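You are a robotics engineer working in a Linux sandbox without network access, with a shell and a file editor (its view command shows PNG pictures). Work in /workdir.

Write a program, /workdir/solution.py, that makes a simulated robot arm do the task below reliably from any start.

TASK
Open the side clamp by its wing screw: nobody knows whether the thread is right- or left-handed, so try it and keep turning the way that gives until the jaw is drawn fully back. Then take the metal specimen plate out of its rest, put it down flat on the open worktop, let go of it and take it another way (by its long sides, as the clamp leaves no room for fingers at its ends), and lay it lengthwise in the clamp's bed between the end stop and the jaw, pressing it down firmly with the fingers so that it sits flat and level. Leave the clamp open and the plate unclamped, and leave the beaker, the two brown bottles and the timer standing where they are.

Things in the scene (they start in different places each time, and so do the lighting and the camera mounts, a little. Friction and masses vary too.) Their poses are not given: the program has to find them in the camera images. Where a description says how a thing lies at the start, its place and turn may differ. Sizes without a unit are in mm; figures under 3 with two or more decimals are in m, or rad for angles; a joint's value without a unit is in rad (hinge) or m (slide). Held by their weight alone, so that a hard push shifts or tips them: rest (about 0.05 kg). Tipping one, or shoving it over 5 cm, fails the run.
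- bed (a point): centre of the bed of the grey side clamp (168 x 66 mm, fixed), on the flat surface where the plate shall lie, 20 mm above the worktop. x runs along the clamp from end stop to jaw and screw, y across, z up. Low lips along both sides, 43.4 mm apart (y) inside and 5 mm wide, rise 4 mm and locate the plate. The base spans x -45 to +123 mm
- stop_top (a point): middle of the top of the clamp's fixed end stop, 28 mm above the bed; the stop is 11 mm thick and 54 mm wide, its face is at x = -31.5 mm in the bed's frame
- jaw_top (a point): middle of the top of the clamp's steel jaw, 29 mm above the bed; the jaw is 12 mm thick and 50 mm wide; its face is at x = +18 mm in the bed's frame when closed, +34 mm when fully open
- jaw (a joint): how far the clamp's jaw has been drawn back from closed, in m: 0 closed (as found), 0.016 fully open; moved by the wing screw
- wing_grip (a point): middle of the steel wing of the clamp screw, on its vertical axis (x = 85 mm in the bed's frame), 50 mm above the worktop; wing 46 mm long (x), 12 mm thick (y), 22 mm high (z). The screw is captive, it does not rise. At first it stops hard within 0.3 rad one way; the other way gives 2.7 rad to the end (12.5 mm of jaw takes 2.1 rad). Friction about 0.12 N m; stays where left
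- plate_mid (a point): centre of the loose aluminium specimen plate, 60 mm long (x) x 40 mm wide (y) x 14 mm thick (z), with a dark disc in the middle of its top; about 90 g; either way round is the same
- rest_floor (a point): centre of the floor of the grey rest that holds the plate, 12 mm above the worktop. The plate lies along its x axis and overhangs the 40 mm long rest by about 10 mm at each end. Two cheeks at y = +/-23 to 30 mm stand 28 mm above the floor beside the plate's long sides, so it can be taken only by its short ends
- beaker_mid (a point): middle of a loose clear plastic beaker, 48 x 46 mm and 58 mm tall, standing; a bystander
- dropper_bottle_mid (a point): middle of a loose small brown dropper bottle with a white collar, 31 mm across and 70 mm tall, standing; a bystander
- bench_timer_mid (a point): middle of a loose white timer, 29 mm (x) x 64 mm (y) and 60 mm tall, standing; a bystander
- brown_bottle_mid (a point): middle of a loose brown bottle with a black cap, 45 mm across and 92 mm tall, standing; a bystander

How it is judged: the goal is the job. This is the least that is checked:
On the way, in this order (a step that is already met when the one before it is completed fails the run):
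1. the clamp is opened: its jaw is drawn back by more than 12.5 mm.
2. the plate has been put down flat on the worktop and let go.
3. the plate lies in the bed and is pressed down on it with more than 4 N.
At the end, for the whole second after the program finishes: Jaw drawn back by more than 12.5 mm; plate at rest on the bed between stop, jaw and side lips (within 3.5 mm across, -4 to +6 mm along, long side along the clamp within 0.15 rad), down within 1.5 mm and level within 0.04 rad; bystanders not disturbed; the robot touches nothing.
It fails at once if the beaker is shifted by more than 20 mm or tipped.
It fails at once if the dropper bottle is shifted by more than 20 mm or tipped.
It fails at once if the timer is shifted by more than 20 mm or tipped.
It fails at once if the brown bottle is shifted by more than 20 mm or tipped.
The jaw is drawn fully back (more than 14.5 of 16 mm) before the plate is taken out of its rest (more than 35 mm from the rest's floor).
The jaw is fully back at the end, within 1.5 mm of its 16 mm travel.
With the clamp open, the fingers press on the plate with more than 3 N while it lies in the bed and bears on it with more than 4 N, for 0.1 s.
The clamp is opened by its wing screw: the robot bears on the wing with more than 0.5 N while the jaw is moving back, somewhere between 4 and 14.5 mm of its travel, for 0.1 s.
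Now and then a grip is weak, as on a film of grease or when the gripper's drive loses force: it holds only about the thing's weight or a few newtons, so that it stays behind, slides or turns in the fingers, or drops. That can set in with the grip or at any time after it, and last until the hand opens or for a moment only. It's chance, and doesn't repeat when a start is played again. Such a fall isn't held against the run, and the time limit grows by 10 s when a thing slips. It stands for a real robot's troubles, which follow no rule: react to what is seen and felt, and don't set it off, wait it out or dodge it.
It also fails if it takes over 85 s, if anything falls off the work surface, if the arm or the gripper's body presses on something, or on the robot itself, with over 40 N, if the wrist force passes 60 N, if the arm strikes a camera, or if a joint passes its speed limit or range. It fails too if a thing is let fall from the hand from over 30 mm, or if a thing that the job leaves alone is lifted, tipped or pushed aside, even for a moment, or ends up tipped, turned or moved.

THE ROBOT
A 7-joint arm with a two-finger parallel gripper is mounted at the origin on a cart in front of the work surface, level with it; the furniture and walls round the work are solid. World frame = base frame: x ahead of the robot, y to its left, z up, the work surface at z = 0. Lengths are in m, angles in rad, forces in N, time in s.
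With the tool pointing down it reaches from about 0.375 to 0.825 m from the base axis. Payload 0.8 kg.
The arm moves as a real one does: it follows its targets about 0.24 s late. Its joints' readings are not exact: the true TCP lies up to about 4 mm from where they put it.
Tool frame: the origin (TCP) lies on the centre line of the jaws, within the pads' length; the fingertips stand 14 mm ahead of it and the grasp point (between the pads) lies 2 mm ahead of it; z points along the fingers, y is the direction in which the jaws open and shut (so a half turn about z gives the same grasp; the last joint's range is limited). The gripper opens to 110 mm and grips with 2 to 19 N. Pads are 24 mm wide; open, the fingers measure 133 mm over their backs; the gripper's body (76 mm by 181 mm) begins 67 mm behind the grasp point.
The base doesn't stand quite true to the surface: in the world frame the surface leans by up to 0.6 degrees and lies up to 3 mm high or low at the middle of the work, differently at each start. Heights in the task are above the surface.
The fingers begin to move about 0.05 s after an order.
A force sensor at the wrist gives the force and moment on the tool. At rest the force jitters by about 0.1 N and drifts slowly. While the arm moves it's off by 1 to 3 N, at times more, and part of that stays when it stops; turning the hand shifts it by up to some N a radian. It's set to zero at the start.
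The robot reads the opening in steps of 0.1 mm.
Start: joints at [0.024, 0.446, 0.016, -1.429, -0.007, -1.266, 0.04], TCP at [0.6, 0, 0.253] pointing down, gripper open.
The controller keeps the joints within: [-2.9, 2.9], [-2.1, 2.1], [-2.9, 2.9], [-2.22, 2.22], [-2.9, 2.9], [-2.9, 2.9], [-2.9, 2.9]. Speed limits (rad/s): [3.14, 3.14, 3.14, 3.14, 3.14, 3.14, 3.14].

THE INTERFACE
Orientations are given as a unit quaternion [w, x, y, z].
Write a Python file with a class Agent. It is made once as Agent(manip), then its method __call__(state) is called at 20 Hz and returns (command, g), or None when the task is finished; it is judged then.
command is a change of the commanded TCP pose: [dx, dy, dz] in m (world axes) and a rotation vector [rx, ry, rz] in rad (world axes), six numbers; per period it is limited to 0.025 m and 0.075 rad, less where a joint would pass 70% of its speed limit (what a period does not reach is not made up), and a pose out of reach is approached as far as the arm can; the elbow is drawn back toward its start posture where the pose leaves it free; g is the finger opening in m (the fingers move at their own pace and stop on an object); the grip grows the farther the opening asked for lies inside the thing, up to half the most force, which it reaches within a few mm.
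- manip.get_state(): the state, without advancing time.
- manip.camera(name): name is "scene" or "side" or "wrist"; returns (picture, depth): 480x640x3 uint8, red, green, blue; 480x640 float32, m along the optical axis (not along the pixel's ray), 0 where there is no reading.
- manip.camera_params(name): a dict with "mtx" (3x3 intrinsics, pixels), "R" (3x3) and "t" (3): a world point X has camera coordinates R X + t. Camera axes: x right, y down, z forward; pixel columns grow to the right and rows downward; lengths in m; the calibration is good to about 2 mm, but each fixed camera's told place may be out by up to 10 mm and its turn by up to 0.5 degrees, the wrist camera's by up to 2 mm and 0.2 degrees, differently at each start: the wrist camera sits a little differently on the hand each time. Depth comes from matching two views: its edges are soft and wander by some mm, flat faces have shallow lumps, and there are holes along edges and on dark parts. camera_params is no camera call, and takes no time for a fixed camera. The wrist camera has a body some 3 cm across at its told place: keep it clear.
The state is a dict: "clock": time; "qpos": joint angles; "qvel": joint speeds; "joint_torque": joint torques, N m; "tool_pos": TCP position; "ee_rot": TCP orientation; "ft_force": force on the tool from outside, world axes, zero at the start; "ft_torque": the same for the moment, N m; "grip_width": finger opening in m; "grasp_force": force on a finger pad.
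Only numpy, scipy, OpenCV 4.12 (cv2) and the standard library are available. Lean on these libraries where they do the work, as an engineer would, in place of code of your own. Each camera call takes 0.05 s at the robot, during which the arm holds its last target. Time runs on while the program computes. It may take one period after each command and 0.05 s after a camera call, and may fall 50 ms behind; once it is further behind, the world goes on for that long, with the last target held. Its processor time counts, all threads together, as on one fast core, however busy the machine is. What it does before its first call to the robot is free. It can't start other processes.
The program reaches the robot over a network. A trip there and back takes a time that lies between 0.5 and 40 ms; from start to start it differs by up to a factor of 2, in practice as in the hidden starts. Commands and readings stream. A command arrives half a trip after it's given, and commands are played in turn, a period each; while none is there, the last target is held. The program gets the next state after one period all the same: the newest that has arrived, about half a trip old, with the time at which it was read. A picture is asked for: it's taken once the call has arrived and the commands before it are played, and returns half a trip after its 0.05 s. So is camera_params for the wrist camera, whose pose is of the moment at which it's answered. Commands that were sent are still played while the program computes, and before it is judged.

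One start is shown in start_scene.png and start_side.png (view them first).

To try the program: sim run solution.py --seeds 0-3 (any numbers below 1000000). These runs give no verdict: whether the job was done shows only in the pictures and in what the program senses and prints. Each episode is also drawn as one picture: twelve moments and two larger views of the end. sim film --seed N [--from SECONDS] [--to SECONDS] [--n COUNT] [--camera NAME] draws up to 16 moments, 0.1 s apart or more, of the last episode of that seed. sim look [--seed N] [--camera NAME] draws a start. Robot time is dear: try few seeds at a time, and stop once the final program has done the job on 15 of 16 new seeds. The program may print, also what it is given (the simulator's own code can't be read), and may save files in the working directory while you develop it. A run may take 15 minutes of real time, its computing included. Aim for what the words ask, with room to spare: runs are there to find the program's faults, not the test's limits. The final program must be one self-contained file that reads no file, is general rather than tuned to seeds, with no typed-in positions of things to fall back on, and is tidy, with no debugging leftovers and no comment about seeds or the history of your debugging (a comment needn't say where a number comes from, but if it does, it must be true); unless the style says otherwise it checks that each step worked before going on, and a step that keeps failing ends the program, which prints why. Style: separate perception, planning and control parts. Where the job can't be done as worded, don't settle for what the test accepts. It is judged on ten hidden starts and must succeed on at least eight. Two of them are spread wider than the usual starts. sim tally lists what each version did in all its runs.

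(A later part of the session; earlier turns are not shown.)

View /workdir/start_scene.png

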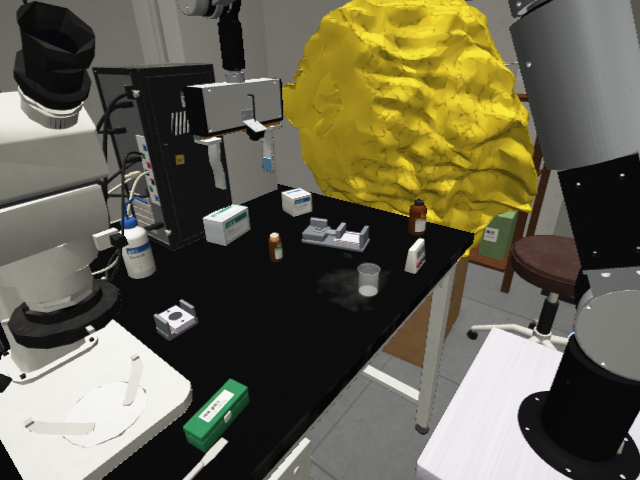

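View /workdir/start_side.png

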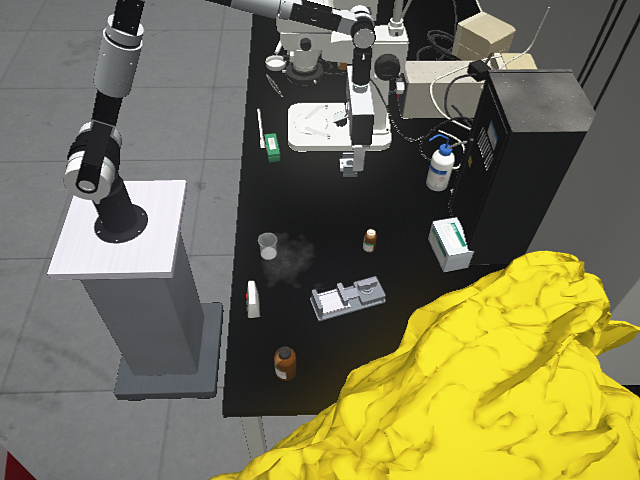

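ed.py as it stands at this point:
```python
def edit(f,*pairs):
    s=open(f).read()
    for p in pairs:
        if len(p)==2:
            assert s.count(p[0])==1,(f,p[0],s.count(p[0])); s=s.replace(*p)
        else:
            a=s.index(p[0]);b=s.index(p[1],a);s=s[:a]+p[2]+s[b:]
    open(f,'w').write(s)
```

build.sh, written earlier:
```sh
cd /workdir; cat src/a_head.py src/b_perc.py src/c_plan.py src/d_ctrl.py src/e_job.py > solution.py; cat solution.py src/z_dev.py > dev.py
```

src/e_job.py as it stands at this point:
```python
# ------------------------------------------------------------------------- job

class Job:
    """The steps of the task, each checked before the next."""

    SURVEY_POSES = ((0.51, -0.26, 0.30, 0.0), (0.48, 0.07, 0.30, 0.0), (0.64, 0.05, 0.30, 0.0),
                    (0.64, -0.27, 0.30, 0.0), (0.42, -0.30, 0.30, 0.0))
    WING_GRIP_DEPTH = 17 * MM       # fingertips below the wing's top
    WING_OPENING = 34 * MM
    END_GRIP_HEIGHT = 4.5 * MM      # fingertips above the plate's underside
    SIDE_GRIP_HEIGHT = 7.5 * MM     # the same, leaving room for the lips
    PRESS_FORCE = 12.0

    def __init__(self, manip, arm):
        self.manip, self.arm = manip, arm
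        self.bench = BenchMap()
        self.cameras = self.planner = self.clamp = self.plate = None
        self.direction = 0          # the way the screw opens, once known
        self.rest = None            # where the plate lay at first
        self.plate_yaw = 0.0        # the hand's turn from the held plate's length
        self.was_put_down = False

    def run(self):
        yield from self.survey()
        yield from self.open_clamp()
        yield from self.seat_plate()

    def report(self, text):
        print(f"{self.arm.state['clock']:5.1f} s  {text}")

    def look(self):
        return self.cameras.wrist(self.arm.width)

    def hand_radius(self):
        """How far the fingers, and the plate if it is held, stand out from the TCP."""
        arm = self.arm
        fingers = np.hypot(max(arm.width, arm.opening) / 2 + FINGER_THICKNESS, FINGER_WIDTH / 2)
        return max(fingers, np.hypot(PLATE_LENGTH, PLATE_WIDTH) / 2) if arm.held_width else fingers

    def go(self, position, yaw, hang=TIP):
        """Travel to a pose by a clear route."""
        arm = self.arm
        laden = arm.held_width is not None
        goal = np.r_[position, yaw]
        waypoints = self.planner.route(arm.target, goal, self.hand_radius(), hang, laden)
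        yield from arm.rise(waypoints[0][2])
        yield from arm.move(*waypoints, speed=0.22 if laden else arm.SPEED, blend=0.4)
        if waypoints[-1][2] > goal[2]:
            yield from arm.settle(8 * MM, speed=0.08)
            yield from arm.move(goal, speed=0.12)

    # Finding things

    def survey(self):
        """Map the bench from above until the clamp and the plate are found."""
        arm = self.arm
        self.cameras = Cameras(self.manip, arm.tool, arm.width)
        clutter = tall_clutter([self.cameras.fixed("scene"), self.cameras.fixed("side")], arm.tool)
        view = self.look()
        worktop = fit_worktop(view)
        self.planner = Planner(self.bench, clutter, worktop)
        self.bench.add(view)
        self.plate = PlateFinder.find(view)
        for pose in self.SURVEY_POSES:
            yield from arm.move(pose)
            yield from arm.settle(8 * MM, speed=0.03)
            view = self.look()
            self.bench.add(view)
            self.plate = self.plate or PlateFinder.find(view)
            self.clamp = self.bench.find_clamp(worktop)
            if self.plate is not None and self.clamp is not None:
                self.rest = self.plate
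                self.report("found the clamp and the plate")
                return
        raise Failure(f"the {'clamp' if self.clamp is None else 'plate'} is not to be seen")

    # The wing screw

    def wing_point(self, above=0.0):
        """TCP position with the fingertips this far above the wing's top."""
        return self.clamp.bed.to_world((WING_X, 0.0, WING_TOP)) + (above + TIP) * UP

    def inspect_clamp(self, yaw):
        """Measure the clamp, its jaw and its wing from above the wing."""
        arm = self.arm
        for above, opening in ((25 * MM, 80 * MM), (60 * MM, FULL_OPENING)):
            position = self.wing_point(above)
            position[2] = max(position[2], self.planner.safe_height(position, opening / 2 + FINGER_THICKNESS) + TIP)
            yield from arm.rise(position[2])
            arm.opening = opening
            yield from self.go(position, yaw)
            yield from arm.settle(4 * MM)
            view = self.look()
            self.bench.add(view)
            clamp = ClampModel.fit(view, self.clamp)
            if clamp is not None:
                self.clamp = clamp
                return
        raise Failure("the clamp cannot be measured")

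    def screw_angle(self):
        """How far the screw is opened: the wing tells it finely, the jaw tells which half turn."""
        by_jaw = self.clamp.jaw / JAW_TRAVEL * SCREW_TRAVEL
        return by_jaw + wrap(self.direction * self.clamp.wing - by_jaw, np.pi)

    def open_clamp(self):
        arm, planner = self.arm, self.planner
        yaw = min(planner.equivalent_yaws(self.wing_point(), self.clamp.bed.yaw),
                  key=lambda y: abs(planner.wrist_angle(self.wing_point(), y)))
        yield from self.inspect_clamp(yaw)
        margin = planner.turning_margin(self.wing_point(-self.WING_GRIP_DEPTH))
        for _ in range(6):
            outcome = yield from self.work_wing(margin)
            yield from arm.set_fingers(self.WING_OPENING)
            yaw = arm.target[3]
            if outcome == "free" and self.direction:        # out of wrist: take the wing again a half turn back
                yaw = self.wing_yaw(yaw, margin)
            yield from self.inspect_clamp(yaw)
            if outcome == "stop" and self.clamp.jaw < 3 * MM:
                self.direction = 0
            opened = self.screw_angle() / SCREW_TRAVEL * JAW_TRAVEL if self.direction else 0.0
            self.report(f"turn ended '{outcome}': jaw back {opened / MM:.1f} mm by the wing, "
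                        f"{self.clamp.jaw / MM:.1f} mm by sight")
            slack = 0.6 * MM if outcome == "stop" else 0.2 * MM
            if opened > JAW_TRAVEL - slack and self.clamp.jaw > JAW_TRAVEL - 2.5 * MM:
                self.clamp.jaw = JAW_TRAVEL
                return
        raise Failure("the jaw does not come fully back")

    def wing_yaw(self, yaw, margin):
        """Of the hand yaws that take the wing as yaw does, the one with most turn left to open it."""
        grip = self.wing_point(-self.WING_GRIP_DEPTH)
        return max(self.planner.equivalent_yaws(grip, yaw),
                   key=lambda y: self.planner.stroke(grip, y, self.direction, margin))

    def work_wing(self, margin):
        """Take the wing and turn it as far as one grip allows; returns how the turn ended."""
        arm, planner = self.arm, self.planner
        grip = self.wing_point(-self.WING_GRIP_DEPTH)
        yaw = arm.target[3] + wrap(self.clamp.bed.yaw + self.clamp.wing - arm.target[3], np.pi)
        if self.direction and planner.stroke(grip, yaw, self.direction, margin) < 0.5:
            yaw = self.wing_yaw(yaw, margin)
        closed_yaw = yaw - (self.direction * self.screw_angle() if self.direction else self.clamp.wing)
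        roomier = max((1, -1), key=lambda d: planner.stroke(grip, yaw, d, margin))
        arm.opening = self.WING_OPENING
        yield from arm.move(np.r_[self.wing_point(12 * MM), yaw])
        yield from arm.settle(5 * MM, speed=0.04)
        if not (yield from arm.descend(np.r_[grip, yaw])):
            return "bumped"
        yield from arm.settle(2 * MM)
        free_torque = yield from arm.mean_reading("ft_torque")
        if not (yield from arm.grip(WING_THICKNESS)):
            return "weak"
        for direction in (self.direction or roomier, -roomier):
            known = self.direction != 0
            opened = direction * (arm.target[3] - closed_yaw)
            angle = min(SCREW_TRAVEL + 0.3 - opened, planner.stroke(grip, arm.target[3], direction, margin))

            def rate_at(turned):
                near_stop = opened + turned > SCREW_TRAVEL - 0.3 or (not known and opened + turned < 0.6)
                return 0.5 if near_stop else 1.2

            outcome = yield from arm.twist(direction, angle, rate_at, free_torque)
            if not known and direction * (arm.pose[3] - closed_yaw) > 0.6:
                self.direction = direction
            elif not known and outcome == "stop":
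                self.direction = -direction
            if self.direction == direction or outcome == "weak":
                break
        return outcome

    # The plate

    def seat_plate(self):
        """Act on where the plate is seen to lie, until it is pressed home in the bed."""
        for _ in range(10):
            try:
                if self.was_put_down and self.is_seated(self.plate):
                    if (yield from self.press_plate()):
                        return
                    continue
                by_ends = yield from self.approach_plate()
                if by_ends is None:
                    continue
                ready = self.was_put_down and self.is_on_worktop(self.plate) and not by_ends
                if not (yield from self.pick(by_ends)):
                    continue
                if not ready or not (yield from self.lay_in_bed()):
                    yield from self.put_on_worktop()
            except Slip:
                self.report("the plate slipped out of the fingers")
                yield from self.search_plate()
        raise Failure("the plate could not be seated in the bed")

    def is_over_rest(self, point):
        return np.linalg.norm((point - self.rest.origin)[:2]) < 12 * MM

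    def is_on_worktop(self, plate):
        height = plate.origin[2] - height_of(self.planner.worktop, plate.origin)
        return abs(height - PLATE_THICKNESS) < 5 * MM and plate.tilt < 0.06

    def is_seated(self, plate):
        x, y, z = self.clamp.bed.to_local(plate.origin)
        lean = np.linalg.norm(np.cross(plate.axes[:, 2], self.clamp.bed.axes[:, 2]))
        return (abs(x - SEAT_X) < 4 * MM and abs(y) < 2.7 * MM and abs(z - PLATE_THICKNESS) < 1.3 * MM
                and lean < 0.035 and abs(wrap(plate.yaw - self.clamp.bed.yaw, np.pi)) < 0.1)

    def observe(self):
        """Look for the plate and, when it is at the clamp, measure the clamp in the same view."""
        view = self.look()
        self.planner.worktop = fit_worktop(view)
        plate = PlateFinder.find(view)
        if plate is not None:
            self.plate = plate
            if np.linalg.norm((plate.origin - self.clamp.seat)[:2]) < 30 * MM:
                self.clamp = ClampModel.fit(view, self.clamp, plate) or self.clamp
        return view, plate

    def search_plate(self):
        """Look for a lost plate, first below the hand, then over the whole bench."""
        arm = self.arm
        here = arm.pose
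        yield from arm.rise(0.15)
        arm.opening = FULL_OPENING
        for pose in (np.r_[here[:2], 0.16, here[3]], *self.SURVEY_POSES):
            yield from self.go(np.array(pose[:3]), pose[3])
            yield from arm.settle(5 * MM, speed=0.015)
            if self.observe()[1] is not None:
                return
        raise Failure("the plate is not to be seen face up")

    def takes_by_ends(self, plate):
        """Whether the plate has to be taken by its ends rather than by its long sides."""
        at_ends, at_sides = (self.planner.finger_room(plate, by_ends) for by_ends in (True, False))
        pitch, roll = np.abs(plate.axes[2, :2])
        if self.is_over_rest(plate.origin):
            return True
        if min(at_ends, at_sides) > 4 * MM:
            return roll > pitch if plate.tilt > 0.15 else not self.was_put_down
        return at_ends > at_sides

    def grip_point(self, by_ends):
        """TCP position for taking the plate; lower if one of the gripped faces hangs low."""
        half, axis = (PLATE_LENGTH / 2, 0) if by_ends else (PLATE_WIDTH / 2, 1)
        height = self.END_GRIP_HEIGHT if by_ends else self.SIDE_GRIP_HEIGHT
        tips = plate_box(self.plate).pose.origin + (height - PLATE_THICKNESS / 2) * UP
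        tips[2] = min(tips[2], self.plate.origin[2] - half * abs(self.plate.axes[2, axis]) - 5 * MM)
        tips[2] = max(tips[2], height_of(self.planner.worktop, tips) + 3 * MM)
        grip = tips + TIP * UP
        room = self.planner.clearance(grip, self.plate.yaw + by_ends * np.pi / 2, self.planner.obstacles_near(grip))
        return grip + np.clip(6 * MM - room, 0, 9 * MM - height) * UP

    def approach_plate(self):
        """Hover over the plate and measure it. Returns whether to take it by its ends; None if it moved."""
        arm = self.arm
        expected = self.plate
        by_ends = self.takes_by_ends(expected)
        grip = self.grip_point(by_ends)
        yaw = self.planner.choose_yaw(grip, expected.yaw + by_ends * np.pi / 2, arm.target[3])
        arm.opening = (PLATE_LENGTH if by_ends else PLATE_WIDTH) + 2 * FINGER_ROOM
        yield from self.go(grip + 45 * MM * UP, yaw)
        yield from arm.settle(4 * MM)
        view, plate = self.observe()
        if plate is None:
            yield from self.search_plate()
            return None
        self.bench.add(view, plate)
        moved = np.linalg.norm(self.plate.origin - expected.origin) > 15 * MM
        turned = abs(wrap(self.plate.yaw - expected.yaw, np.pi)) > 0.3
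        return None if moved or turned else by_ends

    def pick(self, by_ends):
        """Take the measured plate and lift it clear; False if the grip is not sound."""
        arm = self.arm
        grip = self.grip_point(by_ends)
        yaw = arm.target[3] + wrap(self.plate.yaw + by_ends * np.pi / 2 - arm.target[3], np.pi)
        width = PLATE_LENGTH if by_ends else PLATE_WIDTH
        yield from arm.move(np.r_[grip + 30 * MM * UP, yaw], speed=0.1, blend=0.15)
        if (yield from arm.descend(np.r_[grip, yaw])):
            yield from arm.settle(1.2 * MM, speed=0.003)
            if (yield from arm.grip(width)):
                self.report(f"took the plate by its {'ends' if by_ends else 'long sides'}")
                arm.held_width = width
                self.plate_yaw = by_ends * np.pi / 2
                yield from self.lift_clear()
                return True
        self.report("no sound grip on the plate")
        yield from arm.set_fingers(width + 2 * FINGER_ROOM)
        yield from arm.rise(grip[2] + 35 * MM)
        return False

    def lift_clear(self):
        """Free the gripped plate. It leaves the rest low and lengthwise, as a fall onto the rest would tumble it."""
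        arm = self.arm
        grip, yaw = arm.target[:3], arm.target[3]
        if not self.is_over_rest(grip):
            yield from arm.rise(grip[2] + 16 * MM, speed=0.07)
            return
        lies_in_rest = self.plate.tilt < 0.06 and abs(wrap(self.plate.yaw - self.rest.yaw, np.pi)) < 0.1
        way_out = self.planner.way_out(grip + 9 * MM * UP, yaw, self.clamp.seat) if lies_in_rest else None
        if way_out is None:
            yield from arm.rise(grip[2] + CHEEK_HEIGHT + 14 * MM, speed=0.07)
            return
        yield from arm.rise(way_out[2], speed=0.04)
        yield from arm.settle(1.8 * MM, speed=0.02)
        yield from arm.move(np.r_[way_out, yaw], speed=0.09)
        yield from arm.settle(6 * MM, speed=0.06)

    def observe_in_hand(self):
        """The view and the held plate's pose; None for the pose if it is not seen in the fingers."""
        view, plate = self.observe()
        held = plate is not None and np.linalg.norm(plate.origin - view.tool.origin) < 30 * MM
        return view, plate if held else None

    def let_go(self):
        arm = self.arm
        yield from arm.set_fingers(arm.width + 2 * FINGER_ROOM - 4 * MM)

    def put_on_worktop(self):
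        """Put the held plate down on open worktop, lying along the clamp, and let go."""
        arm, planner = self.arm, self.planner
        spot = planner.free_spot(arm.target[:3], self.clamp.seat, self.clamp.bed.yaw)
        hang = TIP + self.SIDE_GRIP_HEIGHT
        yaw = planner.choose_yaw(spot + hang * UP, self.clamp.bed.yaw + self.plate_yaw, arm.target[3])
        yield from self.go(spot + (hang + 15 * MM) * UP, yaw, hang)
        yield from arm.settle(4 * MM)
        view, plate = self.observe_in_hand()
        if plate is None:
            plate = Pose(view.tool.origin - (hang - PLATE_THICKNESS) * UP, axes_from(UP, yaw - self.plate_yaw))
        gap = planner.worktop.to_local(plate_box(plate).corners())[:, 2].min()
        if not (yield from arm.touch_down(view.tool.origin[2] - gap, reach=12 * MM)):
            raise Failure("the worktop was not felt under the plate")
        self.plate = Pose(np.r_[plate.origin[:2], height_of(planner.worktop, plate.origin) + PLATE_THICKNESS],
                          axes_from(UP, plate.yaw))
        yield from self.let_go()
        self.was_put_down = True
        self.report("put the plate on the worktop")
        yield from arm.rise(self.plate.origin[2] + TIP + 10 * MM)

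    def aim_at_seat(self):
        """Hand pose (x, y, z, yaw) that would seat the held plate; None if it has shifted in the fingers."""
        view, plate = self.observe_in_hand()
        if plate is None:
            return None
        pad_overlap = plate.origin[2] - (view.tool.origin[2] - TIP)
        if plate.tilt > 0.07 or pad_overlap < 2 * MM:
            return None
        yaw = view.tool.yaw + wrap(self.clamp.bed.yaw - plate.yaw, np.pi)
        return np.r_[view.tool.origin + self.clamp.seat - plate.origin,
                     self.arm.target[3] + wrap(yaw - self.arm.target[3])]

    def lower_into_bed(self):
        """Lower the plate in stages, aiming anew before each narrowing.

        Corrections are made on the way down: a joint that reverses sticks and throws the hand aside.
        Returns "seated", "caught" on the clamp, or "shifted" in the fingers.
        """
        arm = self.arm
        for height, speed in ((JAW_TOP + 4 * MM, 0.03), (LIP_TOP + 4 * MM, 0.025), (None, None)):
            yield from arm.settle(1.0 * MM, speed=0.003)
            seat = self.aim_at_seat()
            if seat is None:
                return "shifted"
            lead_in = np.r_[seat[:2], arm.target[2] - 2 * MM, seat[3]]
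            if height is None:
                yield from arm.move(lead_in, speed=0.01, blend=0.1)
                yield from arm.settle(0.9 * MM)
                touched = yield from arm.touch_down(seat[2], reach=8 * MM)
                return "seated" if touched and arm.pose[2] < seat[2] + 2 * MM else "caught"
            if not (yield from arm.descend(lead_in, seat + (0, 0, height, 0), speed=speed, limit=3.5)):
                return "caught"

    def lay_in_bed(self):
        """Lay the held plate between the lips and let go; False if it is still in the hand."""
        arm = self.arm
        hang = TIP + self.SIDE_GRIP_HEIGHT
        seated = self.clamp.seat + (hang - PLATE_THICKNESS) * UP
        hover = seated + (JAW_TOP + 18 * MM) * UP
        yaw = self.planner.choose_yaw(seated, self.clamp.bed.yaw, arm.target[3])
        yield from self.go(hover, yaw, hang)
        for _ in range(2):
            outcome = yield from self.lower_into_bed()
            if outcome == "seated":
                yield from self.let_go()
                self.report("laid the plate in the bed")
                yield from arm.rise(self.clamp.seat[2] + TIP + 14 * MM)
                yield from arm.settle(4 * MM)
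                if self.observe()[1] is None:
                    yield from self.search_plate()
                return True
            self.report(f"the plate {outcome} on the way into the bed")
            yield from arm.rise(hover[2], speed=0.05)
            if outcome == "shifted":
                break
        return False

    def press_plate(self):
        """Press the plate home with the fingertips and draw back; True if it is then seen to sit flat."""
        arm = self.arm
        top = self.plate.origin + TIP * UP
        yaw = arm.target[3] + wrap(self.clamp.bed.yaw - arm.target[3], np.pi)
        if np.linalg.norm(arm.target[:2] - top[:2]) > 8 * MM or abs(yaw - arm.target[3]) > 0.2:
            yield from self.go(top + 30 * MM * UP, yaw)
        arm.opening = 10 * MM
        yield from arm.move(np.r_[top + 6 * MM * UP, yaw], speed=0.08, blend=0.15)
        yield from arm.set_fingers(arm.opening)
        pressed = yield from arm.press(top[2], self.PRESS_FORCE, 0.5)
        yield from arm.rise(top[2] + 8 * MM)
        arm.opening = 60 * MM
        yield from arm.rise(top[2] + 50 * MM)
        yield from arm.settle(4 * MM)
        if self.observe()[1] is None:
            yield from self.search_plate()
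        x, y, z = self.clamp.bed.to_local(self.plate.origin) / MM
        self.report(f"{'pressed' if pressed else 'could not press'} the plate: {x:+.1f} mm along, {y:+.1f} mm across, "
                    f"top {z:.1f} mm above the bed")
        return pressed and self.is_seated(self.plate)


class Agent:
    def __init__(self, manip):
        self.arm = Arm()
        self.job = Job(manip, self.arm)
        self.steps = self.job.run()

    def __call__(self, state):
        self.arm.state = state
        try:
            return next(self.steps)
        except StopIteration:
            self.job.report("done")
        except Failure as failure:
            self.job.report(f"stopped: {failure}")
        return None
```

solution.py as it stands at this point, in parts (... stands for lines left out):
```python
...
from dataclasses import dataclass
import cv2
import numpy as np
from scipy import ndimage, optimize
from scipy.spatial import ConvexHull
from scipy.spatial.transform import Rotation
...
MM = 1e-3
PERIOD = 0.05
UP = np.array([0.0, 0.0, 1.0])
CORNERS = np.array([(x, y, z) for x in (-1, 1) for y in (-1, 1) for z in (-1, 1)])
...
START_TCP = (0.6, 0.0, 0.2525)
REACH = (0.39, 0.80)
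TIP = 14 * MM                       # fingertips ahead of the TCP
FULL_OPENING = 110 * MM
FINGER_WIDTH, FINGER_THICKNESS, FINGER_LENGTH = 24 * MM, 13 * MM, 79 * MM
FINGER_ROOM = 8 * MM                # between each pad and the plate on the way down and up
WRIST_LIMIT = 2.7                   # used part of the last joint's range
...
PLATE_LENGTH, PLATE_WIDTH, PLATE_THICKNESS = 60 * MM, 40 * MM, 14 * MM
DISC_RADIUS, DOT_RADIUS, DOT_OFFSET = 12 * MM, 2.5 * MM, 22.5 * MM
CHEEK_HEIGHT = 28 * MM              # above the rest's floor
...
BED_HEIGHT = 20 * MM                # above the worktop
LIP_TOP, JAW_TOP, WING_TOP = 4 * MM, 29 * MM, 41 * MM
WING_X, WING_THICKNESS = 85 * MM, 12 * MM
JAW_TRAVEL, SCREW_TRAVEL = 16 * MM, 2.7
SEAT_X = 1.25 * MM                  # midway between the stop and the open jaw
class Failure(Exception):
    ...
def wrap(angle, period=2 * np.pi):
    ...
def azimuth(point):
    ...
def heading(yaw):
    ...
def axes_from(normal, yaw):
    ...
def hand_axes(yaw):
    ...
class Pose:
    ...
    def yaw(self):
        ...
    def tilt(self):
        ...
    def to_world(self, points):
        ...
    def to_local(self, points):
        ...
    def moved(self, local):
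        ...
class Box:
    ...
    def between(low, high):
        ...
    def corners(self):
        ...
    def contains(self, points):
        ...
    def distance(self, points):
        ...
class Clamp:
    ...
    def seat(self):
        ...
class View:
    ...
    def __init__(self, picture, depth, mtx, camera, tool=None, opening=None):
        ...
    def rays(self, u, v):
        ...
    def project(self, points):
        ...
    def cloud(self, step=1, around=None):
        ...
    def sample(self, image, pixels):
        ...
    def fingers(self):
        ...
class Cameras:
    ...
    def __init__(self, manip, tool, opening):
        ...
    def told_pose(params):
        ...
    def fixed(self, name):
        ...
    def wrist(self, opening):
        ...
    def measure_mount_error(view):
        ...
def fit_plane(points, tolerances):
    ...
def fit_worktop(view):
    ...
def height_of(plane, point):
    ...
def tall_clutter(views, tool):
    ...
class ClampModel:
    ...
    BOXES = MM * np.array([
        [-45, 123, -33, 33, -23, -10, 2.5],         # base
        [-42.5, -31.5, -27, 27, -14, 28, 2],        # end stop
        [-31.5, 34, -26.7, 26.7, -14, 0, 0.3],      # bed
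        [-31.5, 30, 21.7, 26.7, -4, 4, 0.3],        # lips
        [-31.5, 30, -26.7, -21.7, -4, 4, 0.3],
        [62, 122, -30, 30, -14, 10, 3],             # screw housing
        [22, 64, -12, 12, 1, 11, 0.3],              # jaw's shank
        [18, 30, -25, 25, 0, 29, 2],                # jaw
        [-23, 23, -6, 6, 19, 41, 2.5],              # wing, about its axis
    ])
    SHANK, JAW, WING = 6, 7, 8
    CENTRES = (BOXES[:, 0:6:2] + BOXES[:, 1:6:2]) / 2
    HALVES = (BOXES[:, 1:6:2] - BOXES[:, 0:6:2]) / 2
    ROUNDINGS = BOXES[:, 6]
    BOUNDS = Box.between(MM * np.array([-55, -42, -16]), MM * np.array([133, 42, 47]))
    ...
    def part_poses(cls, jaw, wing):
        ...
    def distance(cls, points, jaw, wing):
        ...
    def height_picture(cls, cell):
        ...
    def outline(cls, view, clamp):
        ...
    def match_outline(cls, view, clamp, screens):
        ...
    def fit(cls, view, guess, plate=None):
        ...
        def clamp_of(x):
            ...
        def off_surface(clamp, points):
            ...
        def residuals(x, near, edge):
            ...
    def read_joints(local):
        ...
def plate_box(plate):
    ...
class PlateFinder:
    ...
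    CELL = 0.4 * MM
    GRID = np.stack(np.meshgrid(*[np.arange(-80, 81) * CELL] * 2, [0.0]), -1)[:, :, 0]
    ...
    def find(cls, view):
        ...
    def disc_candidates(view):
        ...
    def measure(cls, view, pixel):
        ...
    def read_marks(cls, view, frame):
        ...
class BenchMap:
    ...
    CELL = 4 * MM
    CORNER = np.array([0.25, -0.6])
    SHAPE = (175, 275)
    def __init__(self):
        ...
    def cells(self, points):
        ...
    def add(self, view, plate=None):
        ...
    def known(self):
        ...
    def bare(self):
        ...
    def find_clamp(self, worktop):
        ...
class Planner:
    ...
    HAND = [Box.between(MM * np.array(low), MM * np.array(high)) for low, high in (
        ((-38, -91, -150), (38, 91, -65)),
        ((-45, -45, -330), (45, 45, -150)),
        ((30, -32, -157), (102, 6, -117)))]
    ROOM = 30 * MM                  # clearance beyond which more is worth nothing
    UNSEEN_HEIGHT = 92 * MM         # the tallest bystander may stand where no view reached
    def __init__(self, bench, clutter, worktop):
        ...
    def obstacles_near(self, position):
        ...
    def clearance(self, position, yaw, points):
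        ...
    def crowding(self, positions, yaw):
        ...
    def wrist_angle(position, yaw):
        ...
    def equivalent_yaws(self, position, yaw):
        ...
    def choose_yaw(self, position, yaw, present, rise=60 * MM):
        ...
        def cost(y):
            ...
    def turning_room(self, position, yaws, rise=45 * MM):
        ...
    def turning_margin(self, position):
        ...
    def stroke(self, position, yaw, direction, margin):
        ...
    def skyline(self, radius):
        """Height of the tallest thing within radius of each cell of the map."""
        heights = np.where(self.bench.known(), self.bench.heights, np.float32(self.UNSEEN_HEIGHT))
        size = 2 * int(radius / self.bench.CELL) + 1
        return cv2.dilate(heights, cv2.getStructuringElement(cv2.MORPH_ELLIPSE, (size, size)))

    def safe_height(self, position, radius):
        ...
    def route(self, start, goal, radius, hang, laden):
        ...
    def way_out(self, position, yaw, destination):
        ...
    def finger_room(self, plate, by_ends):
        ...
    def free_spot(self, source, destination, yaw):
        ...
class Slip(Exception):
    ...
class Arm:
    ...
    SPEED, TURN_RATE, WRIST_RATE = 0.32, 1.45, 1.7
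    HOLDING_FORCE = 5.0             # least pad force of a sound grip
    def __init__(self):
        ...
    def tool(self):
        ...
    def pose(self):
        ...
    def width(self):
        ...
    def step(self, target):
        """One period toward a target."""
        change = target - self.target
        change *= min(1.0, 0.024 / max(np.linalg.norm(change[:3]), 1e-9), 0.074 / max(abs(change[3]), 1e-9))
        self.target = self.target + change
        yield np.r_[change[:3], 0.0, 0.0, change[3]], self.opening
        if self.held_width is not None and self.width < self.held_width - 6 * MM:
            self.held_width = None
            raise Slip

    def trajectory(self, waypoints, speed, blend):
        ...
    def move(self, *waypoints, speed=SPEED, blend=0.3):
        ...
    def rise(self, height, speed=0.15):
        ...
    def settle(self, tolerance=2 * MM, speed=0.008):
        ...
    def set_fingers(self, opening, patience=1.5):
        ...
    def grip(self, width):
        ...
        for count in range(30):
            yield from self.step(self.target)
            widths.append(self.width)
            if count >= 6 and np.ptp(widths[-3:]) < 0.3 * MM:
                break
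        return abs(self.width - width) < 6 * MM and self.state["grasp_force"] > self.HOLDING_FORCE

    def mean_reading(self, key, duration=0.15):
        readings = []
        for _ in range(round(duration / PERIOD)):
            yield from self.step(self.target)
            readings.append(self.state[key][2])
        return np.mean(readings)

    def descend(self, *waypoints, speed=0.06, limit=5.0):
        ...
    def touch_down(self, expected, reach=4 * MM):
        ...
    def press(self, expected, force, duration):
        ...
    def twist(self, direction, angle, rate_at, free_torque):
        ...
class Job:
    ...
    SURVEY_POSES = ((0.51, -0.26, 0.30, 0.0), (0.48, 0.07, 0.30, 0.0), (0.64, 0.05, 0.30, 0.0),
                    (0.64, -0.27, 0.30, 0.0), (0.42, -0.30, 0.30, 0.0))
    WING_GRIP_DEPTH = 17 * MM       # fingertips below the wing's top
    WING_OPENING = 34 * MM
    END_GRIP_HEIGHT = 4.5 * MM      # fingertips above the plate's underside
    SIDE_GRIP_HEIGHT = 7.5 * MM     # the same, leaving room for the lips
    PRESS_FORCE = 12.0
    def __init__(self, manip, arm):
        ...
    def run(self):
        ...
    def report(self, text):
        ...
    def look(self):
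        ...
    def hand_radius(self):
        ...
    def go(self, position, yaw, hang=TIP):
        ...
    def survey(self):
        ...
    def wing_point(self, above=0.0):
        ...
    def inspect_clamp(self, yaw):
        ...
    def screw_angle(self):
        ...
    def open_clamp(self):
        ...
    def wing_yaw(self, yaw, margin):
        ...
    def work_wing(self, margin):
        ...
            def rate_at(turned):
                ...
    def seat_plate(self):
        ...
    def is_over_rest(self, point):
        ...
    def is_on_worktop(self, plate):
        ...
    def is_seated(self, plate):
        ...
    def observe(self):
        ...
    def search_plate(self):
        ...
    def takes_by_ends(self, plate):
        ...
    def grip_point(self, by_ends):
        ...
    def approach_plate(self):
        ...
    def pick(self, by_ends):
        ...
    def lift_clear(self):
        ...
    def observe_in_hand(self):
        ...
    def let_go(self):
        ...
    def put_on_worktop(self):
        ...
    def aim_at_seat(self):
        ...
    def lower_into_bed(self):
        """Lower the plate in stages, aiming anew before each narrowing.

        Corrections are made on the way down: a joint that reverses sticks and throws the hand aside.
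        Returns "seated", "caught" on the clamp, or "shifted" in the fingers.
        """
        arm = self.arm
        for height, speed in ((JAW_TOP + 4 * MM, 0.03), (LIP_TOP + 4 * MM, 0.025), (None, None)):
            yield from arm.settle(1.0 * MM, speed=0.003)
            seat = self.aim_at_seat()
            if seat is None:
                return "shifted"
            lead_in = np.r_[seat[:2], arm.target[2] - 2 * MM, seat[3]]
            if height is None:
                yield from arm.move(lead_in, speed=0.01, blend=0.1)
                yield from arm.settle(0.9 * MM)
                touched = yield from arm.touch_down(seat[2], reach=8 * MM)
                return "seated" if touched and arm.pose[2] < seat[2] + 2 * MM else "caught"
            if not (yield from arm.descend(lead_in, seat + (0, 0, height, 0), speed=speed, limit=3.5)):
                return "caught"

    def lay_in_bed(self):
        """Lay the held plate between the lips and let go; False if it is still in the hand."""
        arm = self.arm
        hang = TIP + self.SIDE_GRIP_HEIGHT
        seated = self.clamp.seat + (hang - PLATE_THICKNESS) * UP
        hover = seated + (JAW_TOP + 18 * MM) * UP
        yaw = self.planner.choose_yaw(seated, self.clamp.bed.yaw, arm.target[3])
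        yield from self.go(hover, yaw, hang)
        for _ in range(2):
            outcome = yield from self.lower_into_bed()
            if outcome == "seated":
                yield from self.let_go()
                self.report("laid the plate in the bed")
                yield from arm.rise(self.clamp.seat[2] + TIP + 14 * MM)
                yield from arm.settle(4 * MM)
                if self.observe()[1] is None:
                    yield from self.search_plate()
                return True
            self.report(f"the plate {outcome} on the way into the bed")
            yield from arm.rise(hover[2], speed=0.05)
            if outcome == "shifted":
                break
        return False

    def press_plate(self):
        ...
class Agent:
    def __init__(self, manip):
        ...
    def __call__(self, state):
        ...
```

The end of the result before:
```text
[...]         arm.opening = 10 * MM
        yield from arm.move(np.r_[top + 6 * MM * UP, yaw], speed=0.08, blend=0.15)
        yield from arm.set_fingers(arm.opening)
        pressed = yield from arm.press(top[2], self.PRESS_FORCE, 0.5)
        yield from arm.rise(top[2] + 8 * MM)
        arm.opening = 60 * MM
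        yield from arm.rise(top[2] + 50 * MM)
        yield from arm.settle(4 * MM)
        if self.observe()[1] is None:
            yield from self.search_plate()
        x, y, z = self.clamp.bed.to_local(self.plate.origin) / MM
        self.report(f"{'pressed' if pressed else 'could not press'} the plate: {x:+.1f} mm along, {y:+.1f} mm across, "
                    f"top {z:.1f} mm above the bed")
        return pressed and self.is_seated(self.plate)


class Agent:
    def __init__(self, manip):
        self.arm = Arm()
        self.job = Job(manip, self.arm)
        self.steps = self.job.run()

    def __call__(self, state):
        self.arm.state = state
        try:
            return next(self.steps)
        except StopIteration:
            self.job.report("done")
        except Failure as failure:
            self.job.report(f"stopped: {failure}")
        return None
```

```bash
cd /workdir; cat > t6.py <<'E'
import pickle,glob,sys,cv2,numpy as np
ims=[]
for k in sys.argv[1:]:
    d=pickle.load(open(glob.glob(f'data/run_{k}*')[0],'rb'));H,S=d['bench']
    im=cv2.applyColorMap(np.clip(H*2500,0,255).astype(np.uint8),cv2.COLORMAP_TURBO)
    im[cv2.morphologyEx(S.astype(np.uint8),cv2.MORPH_CLOSE,np.ones((7,7),np.uint8))==0]=128
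    im=cv2.resize(im,None,fx=3,fy=3,interpolation=0)
    for st,t,g,n in d['log']:
        if any(w in n for w in ('lift_clear','put_on','lay_in')):
            p=(st['tool_pos'][:2]-[.25,-.6])/.004*3;cv2.circle(im,(int(p[1]),int(p[0])),2,(255,255,255),-1)
    ims.append(im)
cv2.imwrite('m.png',np.vstack([np.hstack(ims[:2]),np.hstack(ims[2:])]))
E
python3 t6.py 4928 5149 5261 5385; sed -n '/def touch_down/,$p' src/d_ctrl.py; sed -n '1,/def wing_yaw/p' src/e_job.py
```

View /workdir/m.png

```text
    def touch_down(self, expected, reach=4 * MM):
        """Lower until the load is borne, slowly about the expected height; True if it is."""
        rest = yield from self.mean_reading("ft_force")
        while True:
            above = self.target[2] - expected
            if above < -reach:
                return False
            rate = np.clip(4 * above, 4 * MM, 30 * MM)
            yield from self.step(self.target - (0, 0, rate * PERIOD, 0))
            threshold = 1.8 if self.pose[2] < expected + 3 * MM else 4.5        # motion makes the sensor noisy
            if self.state["ft_force"][2] - rest > threshold:
                yield from self.step(np.r_[self.target[:2], self.pose[2], self.target[3]])
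                return True

    def press(self, expected, force, duration):
        """Press down with a force for a duration; True if it was kept up."""
        rest = yield from self.mean_reading("ft_force")
        if not (yield from self.touch_down(expected)):
            return False
        pressed = 0.0
        for _ in range(round(4.0 / PERIOD)):
            load = self.state["ft_force"][2] - rest
            pressed = pressed + PERIOD if load > 0.75 * force else 0.0
            if pressed >= duration:
                return True
            yield from self.step(self.target - (0, 0, np.clip(0.02 * (force - load), -0.5, 0.2) * MM, 0))
        return False

    def twist(self, direction, angle, rate_at, free_torque):
        """Turn a gripped wing by up to angle, giving way to side forces.

        rate_at gives the turn rate for the angle turned so far; free_torque is the sensor's reading
        with the wing let go. Returns "stop" if the screw stopped hard, "weak" if the grip gave
        way without that, else "free".
        """
        rest_force, width = self.state["ft_force"][:2], self.width
        commanded, rate, idle = 0.0, 0.0, 0
        while idle < 8:
            rate = min(rate + 4 * PERIOD, rate_at(commanded))
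            turn = min(rate * PERIOD, angle - commanded)
            commanded += turn
            idle += turn <= 0
            side = self.state["ft_force"][:2] - rest_force
            give = np.clip(0.01 * (side - np.clip(side, -3, 3)), -0.15, 0.15) * MM
            yield from self.step(self.target + (*give, 0, direction * turn))
            torque = -direction * (self.state["ft_torque"][2] - free_torque)
            width = min(width, self.width)
            if torque > 0.36 or self.width > width + 2 * MM:     # a blocked wing prises the fingers apart
                yield from self.move(np.r_[self.target[:3], self.pose[3] - 0.05 * direction], blend=0)
                return "stop" if torque > 0.24 else "weak"
        return "free"


# ------------------------------------------------------------------------- job

class Job:
    """The steps of the task, each checked before the next."""

    SURVEY_POSES = ((0.51, -0.26, 0.30, 0.0), (0.48, 0.07, 0.30, 0.0), (0.64, 0.05, 0.30, 0.0),
                    (0.64, -0.27, 0.30, 0.0), (0.42, -0.30, 0.30, 0.0))
    WING_GRIP_DEPTH = 17 * MM       # fingertips below the wing's top
    WING_OPENING = 34 * MM
    END_GRIP_HEIGHT = 4.5 * MM      # fingertips above the plate's underside
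    SIDE_GRIP_HEIGHT = 7.5 * MM     # the same, leaving room for the lips
    PRESS_FORCE = 12.0

    def __init__(self, manip, arm):
        self.manip, self.arm = manip, arm
        self.bench = BenchMap()
        self.cameras = self.planner = self.clamp = self.plate = None
        self.direction = 0          # the way the screw opens, once known
        self.rest = None            # where the plate lay at first
        self.plate_yaw = 0.0        # the hand's turn from the held plate's length
        self.was_put_down = False

    def run(self):
        yield from self.survey()
        yield from self.open_clamp()
        yield from self.seat_plate()

    def report(self, text):
        print(f"{self.arm.state['clock']:5.1f} s  {text}")

    def look(self):
        return self.cameras.wrist(self.arm.width)

    def hand_radius(self):
        """How far the fingers, and the plate if it is held, stand out from the TCP."""
        arm = self.arm
        fingers = np.hypot(max(arm.width, arm.opening) / 2 + FINGER_THICKNESS, FINGER_WIDTH / 2)
        return max(fingers, np.hypot(PLATE_LENGTH, PLATE_WIDTH) / 2) if arm.held_width else fingers

    def go(self, position, yaw, hang=TIP):
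        """Travel to a pose by a clear route."""
        arm = self.arm
        laden = arm.held_width is not None
        goal = np.r_[position, yaw]
        waypoints = self.planner.route(arm.target, goal, self.hand_radius(), hang, laden)
        yield from arm.rise(waypoints[0][2])
        yield from arm.move(*waypoints, speed=0.22 if laden else arm.SPEED, blend=0.4)
        if waypoints[-1][2] > goal[2]:
            yield from arm.settle(8 * MM, speed=0.08)
            yield from arm.move(goal, speed=0.12)

    # Finding things

    def survey(self):
        """Map the bench from above until the clamp and the plate are found."""
        arm = self.arm
        self.cameras = Cameras(self.manip, arm.tool, arm.width)
        clutter = tall_clutter([self.cameras.fixed("scene"), self.cameras.fixed("side")], arm.tool)
        view = self.look()
        worktop = fit_worktop(view)
        self.planner = Planner(self.bench, clutter, worktop)
        self.bench.add(view)
        self.plate = PlateFinder.find(view)
        for pose in self.SURVEY_POSES:
            yield from arm.move(pose)
            yield from arm.settle(8 * MM, speed=0.03)
            view = self.look()
            self.bench.add(view)
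            self.plate = self.plate or PlateFinder.find(view)
            self.clamp = self.bench.find_clamp(worktop)
            if self.plate is not None and self.clamp is not None:
                self.rest = self.plate
                self.report("found the clamp and the plate")
                return
        raise Failure(f"the {'clamp' if self.clamp is None else 'plate'} is not to be seen")

    # The wing screw

    def wing_point(self, above=0.0):
        """TCP position with the fingertips this far above the wing's top."""
        return self.clamp.bed.to_world((WING_X, 0.0, WING_TOP)) + (above + TIP) * UP

    def inspect_clamp(self, yaw):
        """Measure the clamp, its jaw and its wing from above the wing."""
        arm = self.arm
        for above, opening in ((25 * MM, 80 * MM), (60 * MM, FULL_OPENING)):
            position = self.wing_point(above)
            position[2] = max(position[2], self.planner.safe_height(position, opening / 2 + FINGER_THICKNESS) + TIP)
            yield from arm.rise(position[2])
            arm.opening = opening
            yield from self.go(position, yaw)
            yield from arm.settle(4 * MM)
            view = self.look()
            self.bench.add(view)
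            clamp = ClampModel.fit(view, self.clamp)
            if clamp is not None:
                self.clamp = clamp
                return
        raise Failure("the clamp cannot be measured")

    def screw_angle(self):
        """How far the screw is opened: the wing tells it finely, the jaw tells which half turn."""
        by_jaw = self.clamp.jaw / JAW_TRAVEL * SCREW_TRAVEL
        return by_jaw + wrap(self.direction * self.clamp.wing - by_jaw, np.pi)

    def open_clamp(self):
        arm, planner = self.arm, self.planner
        yaw = min(planner.equivalent_yaws(self.wing_point(), self.clamp.bed.yaw),
                  key=lambda y: abs(planner.wrist_angle(self.wing_point(), y)))
        yield from self.inspect_clamp(yaw)
        margin = planner.turning_margin(self.wing_point(-self.WING_GRIP_DEPTH))
        for _ in range(6):
            outcome = yield from self.work_wing(margin)
            yield from arm.set_fingers(self.WING_OPENING)
            yaw = arm.target[3]
            if outcome == "free" and self.direction:        # out of wrist: take the wing again a half turn back
                yaw = self.wing_yaw(yaw, margin)
            yield from self.inspect_clamp(yaw)
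            if outcome == "stop" and self.clamp.jaw < 3 * MM:
                self.direction = 0
            opened = self.screw_angle() / SCREW_TRAVEL * JAW_TRAVEL if self.direction else 0.0
            self.report(f"turn ended '{outcome}': jaw back {opened / MM:.1f} mm by the wing, "
                        f"{self.clamp.jaw / MM:.1f} mm by sight")
            slack = 0.6 * MM if outcome == "stop" else 0.2 * MM
            if opened > JAW_TRAVEL - slack and self.clamp.jaw > JAW_TRAVEL - 2.5 * MM:
                self.clamp.jaw = JAW_TRAVEL
                return
        raise Failure("the jaw does not come fully back")

    def wing_yaw(self, yaw, margin):
```

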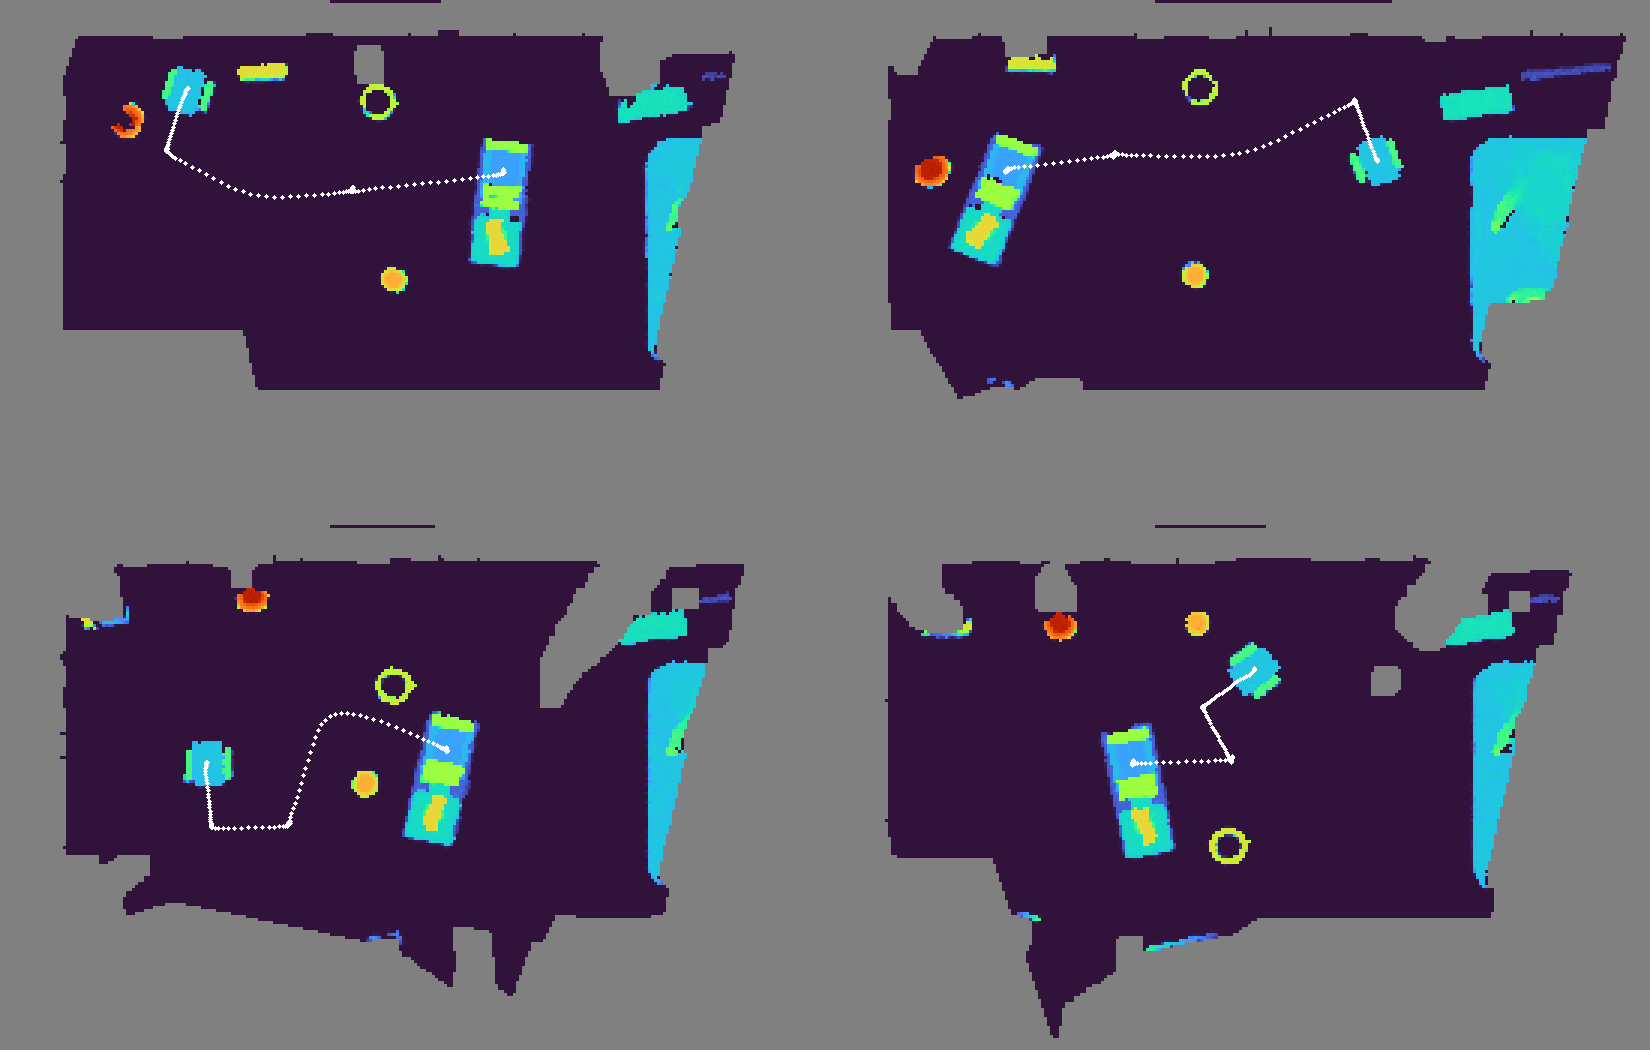

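```bash
cd /workdir; python3 - <<'E'
from ed import edit
edit('src/c_plan.py',
('''        heights = np.where(self.bench.known(), self.bench.heights, np.float32(self.UNSEEN_HEIGHT))
''','''        beside_tall = cv2.dilate(self.bench.heights, np.ones((5, 5), np.uint8)) > 65 * MM
        unseen = ~self.bench.known() | (beside_tall & ~self.bench.seen)     # a black cap may give no depth
        heights = np.where(unseen, np.float32(self.UNSEEN_HEIGHT), self.bench.heights)
'''))
edit('src/d_ctrl.py',
("    def mean_reading(self, key, duration=0.15):\n",'    def mean_reading(self, key, duration=0.15):\n        """Mean z part of the wrist force or torque while the target is held."""\n'),
('"""One period toward a target."""','"""One period toward a target; raises Slip if the fingers close on a carried plate\'s place."""'))
edit('src/d_ctrl.py',("raises Slip if the fingers close on a carried plate's place.","raises Slip if a carried plate is lost."))
edit('src/e_job.py',
("        for height, speed in ((JAW_TOP","    def lay_in_bed(",'''        for height in (JAW_TOP + 4 * MM, LIP_TOP + 4 * MM, 0.0):
            yield from arm.settle(1.0 * MM, speed=0.003)
            seat = self.aim_at_seat()
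            if seat is None:
                return "shifted"
            lead_in = np.r_[seat[:2], arm.target[2] - 2 * MM, seat[3]]
            if height > 0 and not (yield from arm.descend(lead_in, seat + (0, 0, height, 0), speed=0.025, limit=3.5)):
                return "caught"
        yield from arm.move(lead_in, speed=0.01, blend=0.1)
        yield from arm.settle(0.9 * MM)
        touched = yield from arm.touch_down(seat[2], reach=8 * MM)
        return "seated" if touched and arm.pose[2] < seat[2] + 2 * MM else "caught"

'''),
("    def open_clamp(self):\n",'    def open_clamp(self):\n        """Turn the screw, grip by grip, until the jaw is seen to be fully back."""\n'),
("    SURVEY_POSES =","    # Viewpoints (x, y, z, yaw) that together cover the arm's reach on the bench.\n    SURVEY_POSES ="))
E
sh build.sh; python3 - <<'E'
import re,ast
s=open('/workdir/solution.py').read();t=ast.parse(s)
names={n.name for n in ast.walk(t) if isinstance(n,(ast.FunctionDef,ast.ClassDef))}|set(re.findall(r'\b[A-Z][A-Z_]{2,}\b',s))
print('used once:',[n for n in names if len(re.findall(r'\b'+n+r'\b',s))==1])
print('long lines',[i+1 for i,l in enumerate(s.split('\n')) if len(l)>120],len(s.split('\n')))
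E
sim run solution.py --seeds 100-107
```

```text
used once: ['MORPH_CLOSE', 'INTER_LINEAR', 'TM_SQDIFF', '__call__', 'MORPH_ELLIPSE', 'CHAIN_APPROX_NONE', 'RETR_LIST', 'Agent']
long lines [] 1335
seed 100: ran (52.53 s, 1.07 s of it while the program computed)
  peaks (forces smoothed over 0.04 s; joint_speed as a share of its limit): {'wrist_N': 13.28, 'joint_speed': 0.43}
  printed:
      1.8 s  found the clamp and the plate
     14.4 s  turn ended 'free': jaw back 13.0 mm by the wing, 13.2 mm by sight
     19.5 s  turn ended 'stop': jaw back 16.0 mm by the wing, 16.3 mm by sight
     24.2 s  took the plate by its ends
     31.7 s  put the plate on the worktop
     37.1 s  took the plate by its long sides
     45.1 s  laid the plate in the bed
     51.0 s  pressed the plate: +0.3 mm along, -1.7 mm across, top 14.1 mm above the bed
     51.0 s  done
seed 101: ran (51.48 s, 1.07 s of it while the program computed)
  peaks (forces smoothed over 0.04 s; joint_speed as a share of its limit): {'wrist_N': 11.77, 'joint_speed': 0.43}
  printed:
      1.9 s  found the clamp and the plate
     13.7 s  turn ended 'free': jaw back 12.5 mm by the wing, 13.4 mm by sight
     18.8 s  turn ended 'stop': jaw back 16.0 mm by the wing, 16.8 mm by sight
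     24.9 s  took the plate by its ends
     31.9 s  put the plate on the worktop
     37.0 s  took the plate by its long sides
     44.5 s  laid the plate in the bed
     50.0 s  pressed the plate: +0.4 mm along, +0.3 mm across, top 14.1 mm above the bed
     50.0 s  done
seed 102: ran (44.98 s, 0.94 s of it while the program computed)
  peaks (forces smoothed over 0.04 s; joint_speed as a share of its limit): {'wrist_N': 13.03, 'joint_speed': 0.4}
  printed:
      1.8 s  found the clamp and the plate
     12.5 s  turn ended 'stop': jaw back 16.0 mm by the wing, 16.4 mm by sight
     17.5 s  took the plate by its ends
     25.2 s  put the plate on the worktop
     30.3 s  took the plate by its long sides
     38.5 s  laid the plate in the bed
     43.5 s  pressed the plate: +0.2 mm along, -0.4 mm across, top 14.2 mm above the bed
     43.5 s  done
seed 103: ran (42.62 s, 0.88 s of it while the program computed)
  peaks (forces smoothed over 0.04 s; joint_speed as a share of its limit): {'wrist_N': 11.62, 'joint_speed': 0.41}
  printed:
      1.8 s  found the clamp and the plate
     11.4 s  turn ended 'stop': jaw back 16.0 mm by the wing, 15.8 mm by sight
     16.0 s  took the plate by its ends
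     23.1 s  put the plate on the worktop
     28.6 s  took the plate by its long sides
     36.2 s  laid the plate in the bed
     41.1 s  pressed the plate: -0.3 mm along, +1.7 mm across, top 14.2 mm above the bed
     41.1 s  done
seed 104: ran (49.74 s, 0.68 s of it while the program computed)
  peaks (forces smoothed over 0.04 s; joint_speed as a share of its limit): {'wrist_N': 13.04, 'joint_speed': 0.5}
  printed:
      3.8 s  found the clamp and the plate
     15.5 s  turn ended 'free': jaw back 13.0 mm by the wing, 13.4 mm by sight
     20.5 s  turn ended 'stop': jaw back 16.0 mm by the wing, 16.4 mm by sight
     48.4 s  stopped: the plate could not be seated in the bed
seed 105: ran (43.03 s, 0.94 s of it while the program computed)
  peaks (forces smoothed over 0.04 s; joint_speed as a share of its limit): {'wrist_N': 13.38, 'joint_speed': 0.41}
  printed:
      1.8 s  found the clamp and the plate
     11.9 s  turn ended 'stop': jaw back 16.0 mm by the wing, 16.5 mm by sight
     16.4 s  took the plate by its ends
     23.1 s  put the plate on the worktop
     28.1 s  took the plate by its long sides
     36.4 s  laid the plate in the bed
     41.5 s  pressed the plate: +0.4 mm along, -0.4 mm across, top 14.2 mm above the bed
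     41.5 s  done
seed 106: ran (51.07 s, 1.01 s of it while the program computed)
  peaks (forces smoothed over 0.04 s; joint_speed as a share of its limit): {'wrist_N': 12.51, 'joint_speed': 0.43}
  printed:
      1.9 s  found the clamp and the plate
     13.4 s  turn ended 'free': jaw back 13.1 mm by the wing, 13.5 mm by sight
     18.5 s  turn ended 'stop': jaw back 16.0 mm by the wing, 16.6 mm by sight
     24.2 s  took the plate by its ends
     31.2 s  put the plate on the worktop
     36.3 s  took the plate by its long sides
     44.0 s  laid the plate in the bed
     49.5 s  pressed the plate: +0.6 mm along, -0.0 mm across, top 14.1 mm above the bed
     49.5 s  done
seed 107: ran (48.53 s, 1.07 s of it while the program computed)
  peaks (forces smoothed over 0.04 s; joint_speed as a share of its limit): {'wrist_N': 13.78, 'joint_speed': 0.43}
  printed:
      4.0 s  found the clamp and the plate
     16.6 s  turn ended 'free': jaw back 15.9 mm by the wing, 16.5 mm by sight
     21.6 s  took the plate by its ends
     28.7 s  put the plate on the worktop
     34.5 s  took the plate by its long sides
     42.3 s  laid the plate in the bed
     47.0 s  pressed the plate: -0.1 mm along, -0.4 mm across, top 14.2 mm above the bed
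     47.0 s  done
seed 100 drawn, picture: /workdir/pics/film_38_100.png
seed 101 drawn, picture: /workdir/pics/film_38_101.png
seed 102 drawn, picture: /workdir/pics/film_38_102.png
seed 103 drawn, picture: /workdir/pics/film_38_103.png
seed 104 drawn, picture: /workdir/pics/film_38_104.png
seed 105 drawn, picture: /workdir/pics/film_38_105.png
seed 106 drawn, picture: /workdir/pics/film_38_106.png
seed 107 drawn, picture: /workdir/pics/film_38_107.png
8 run
```

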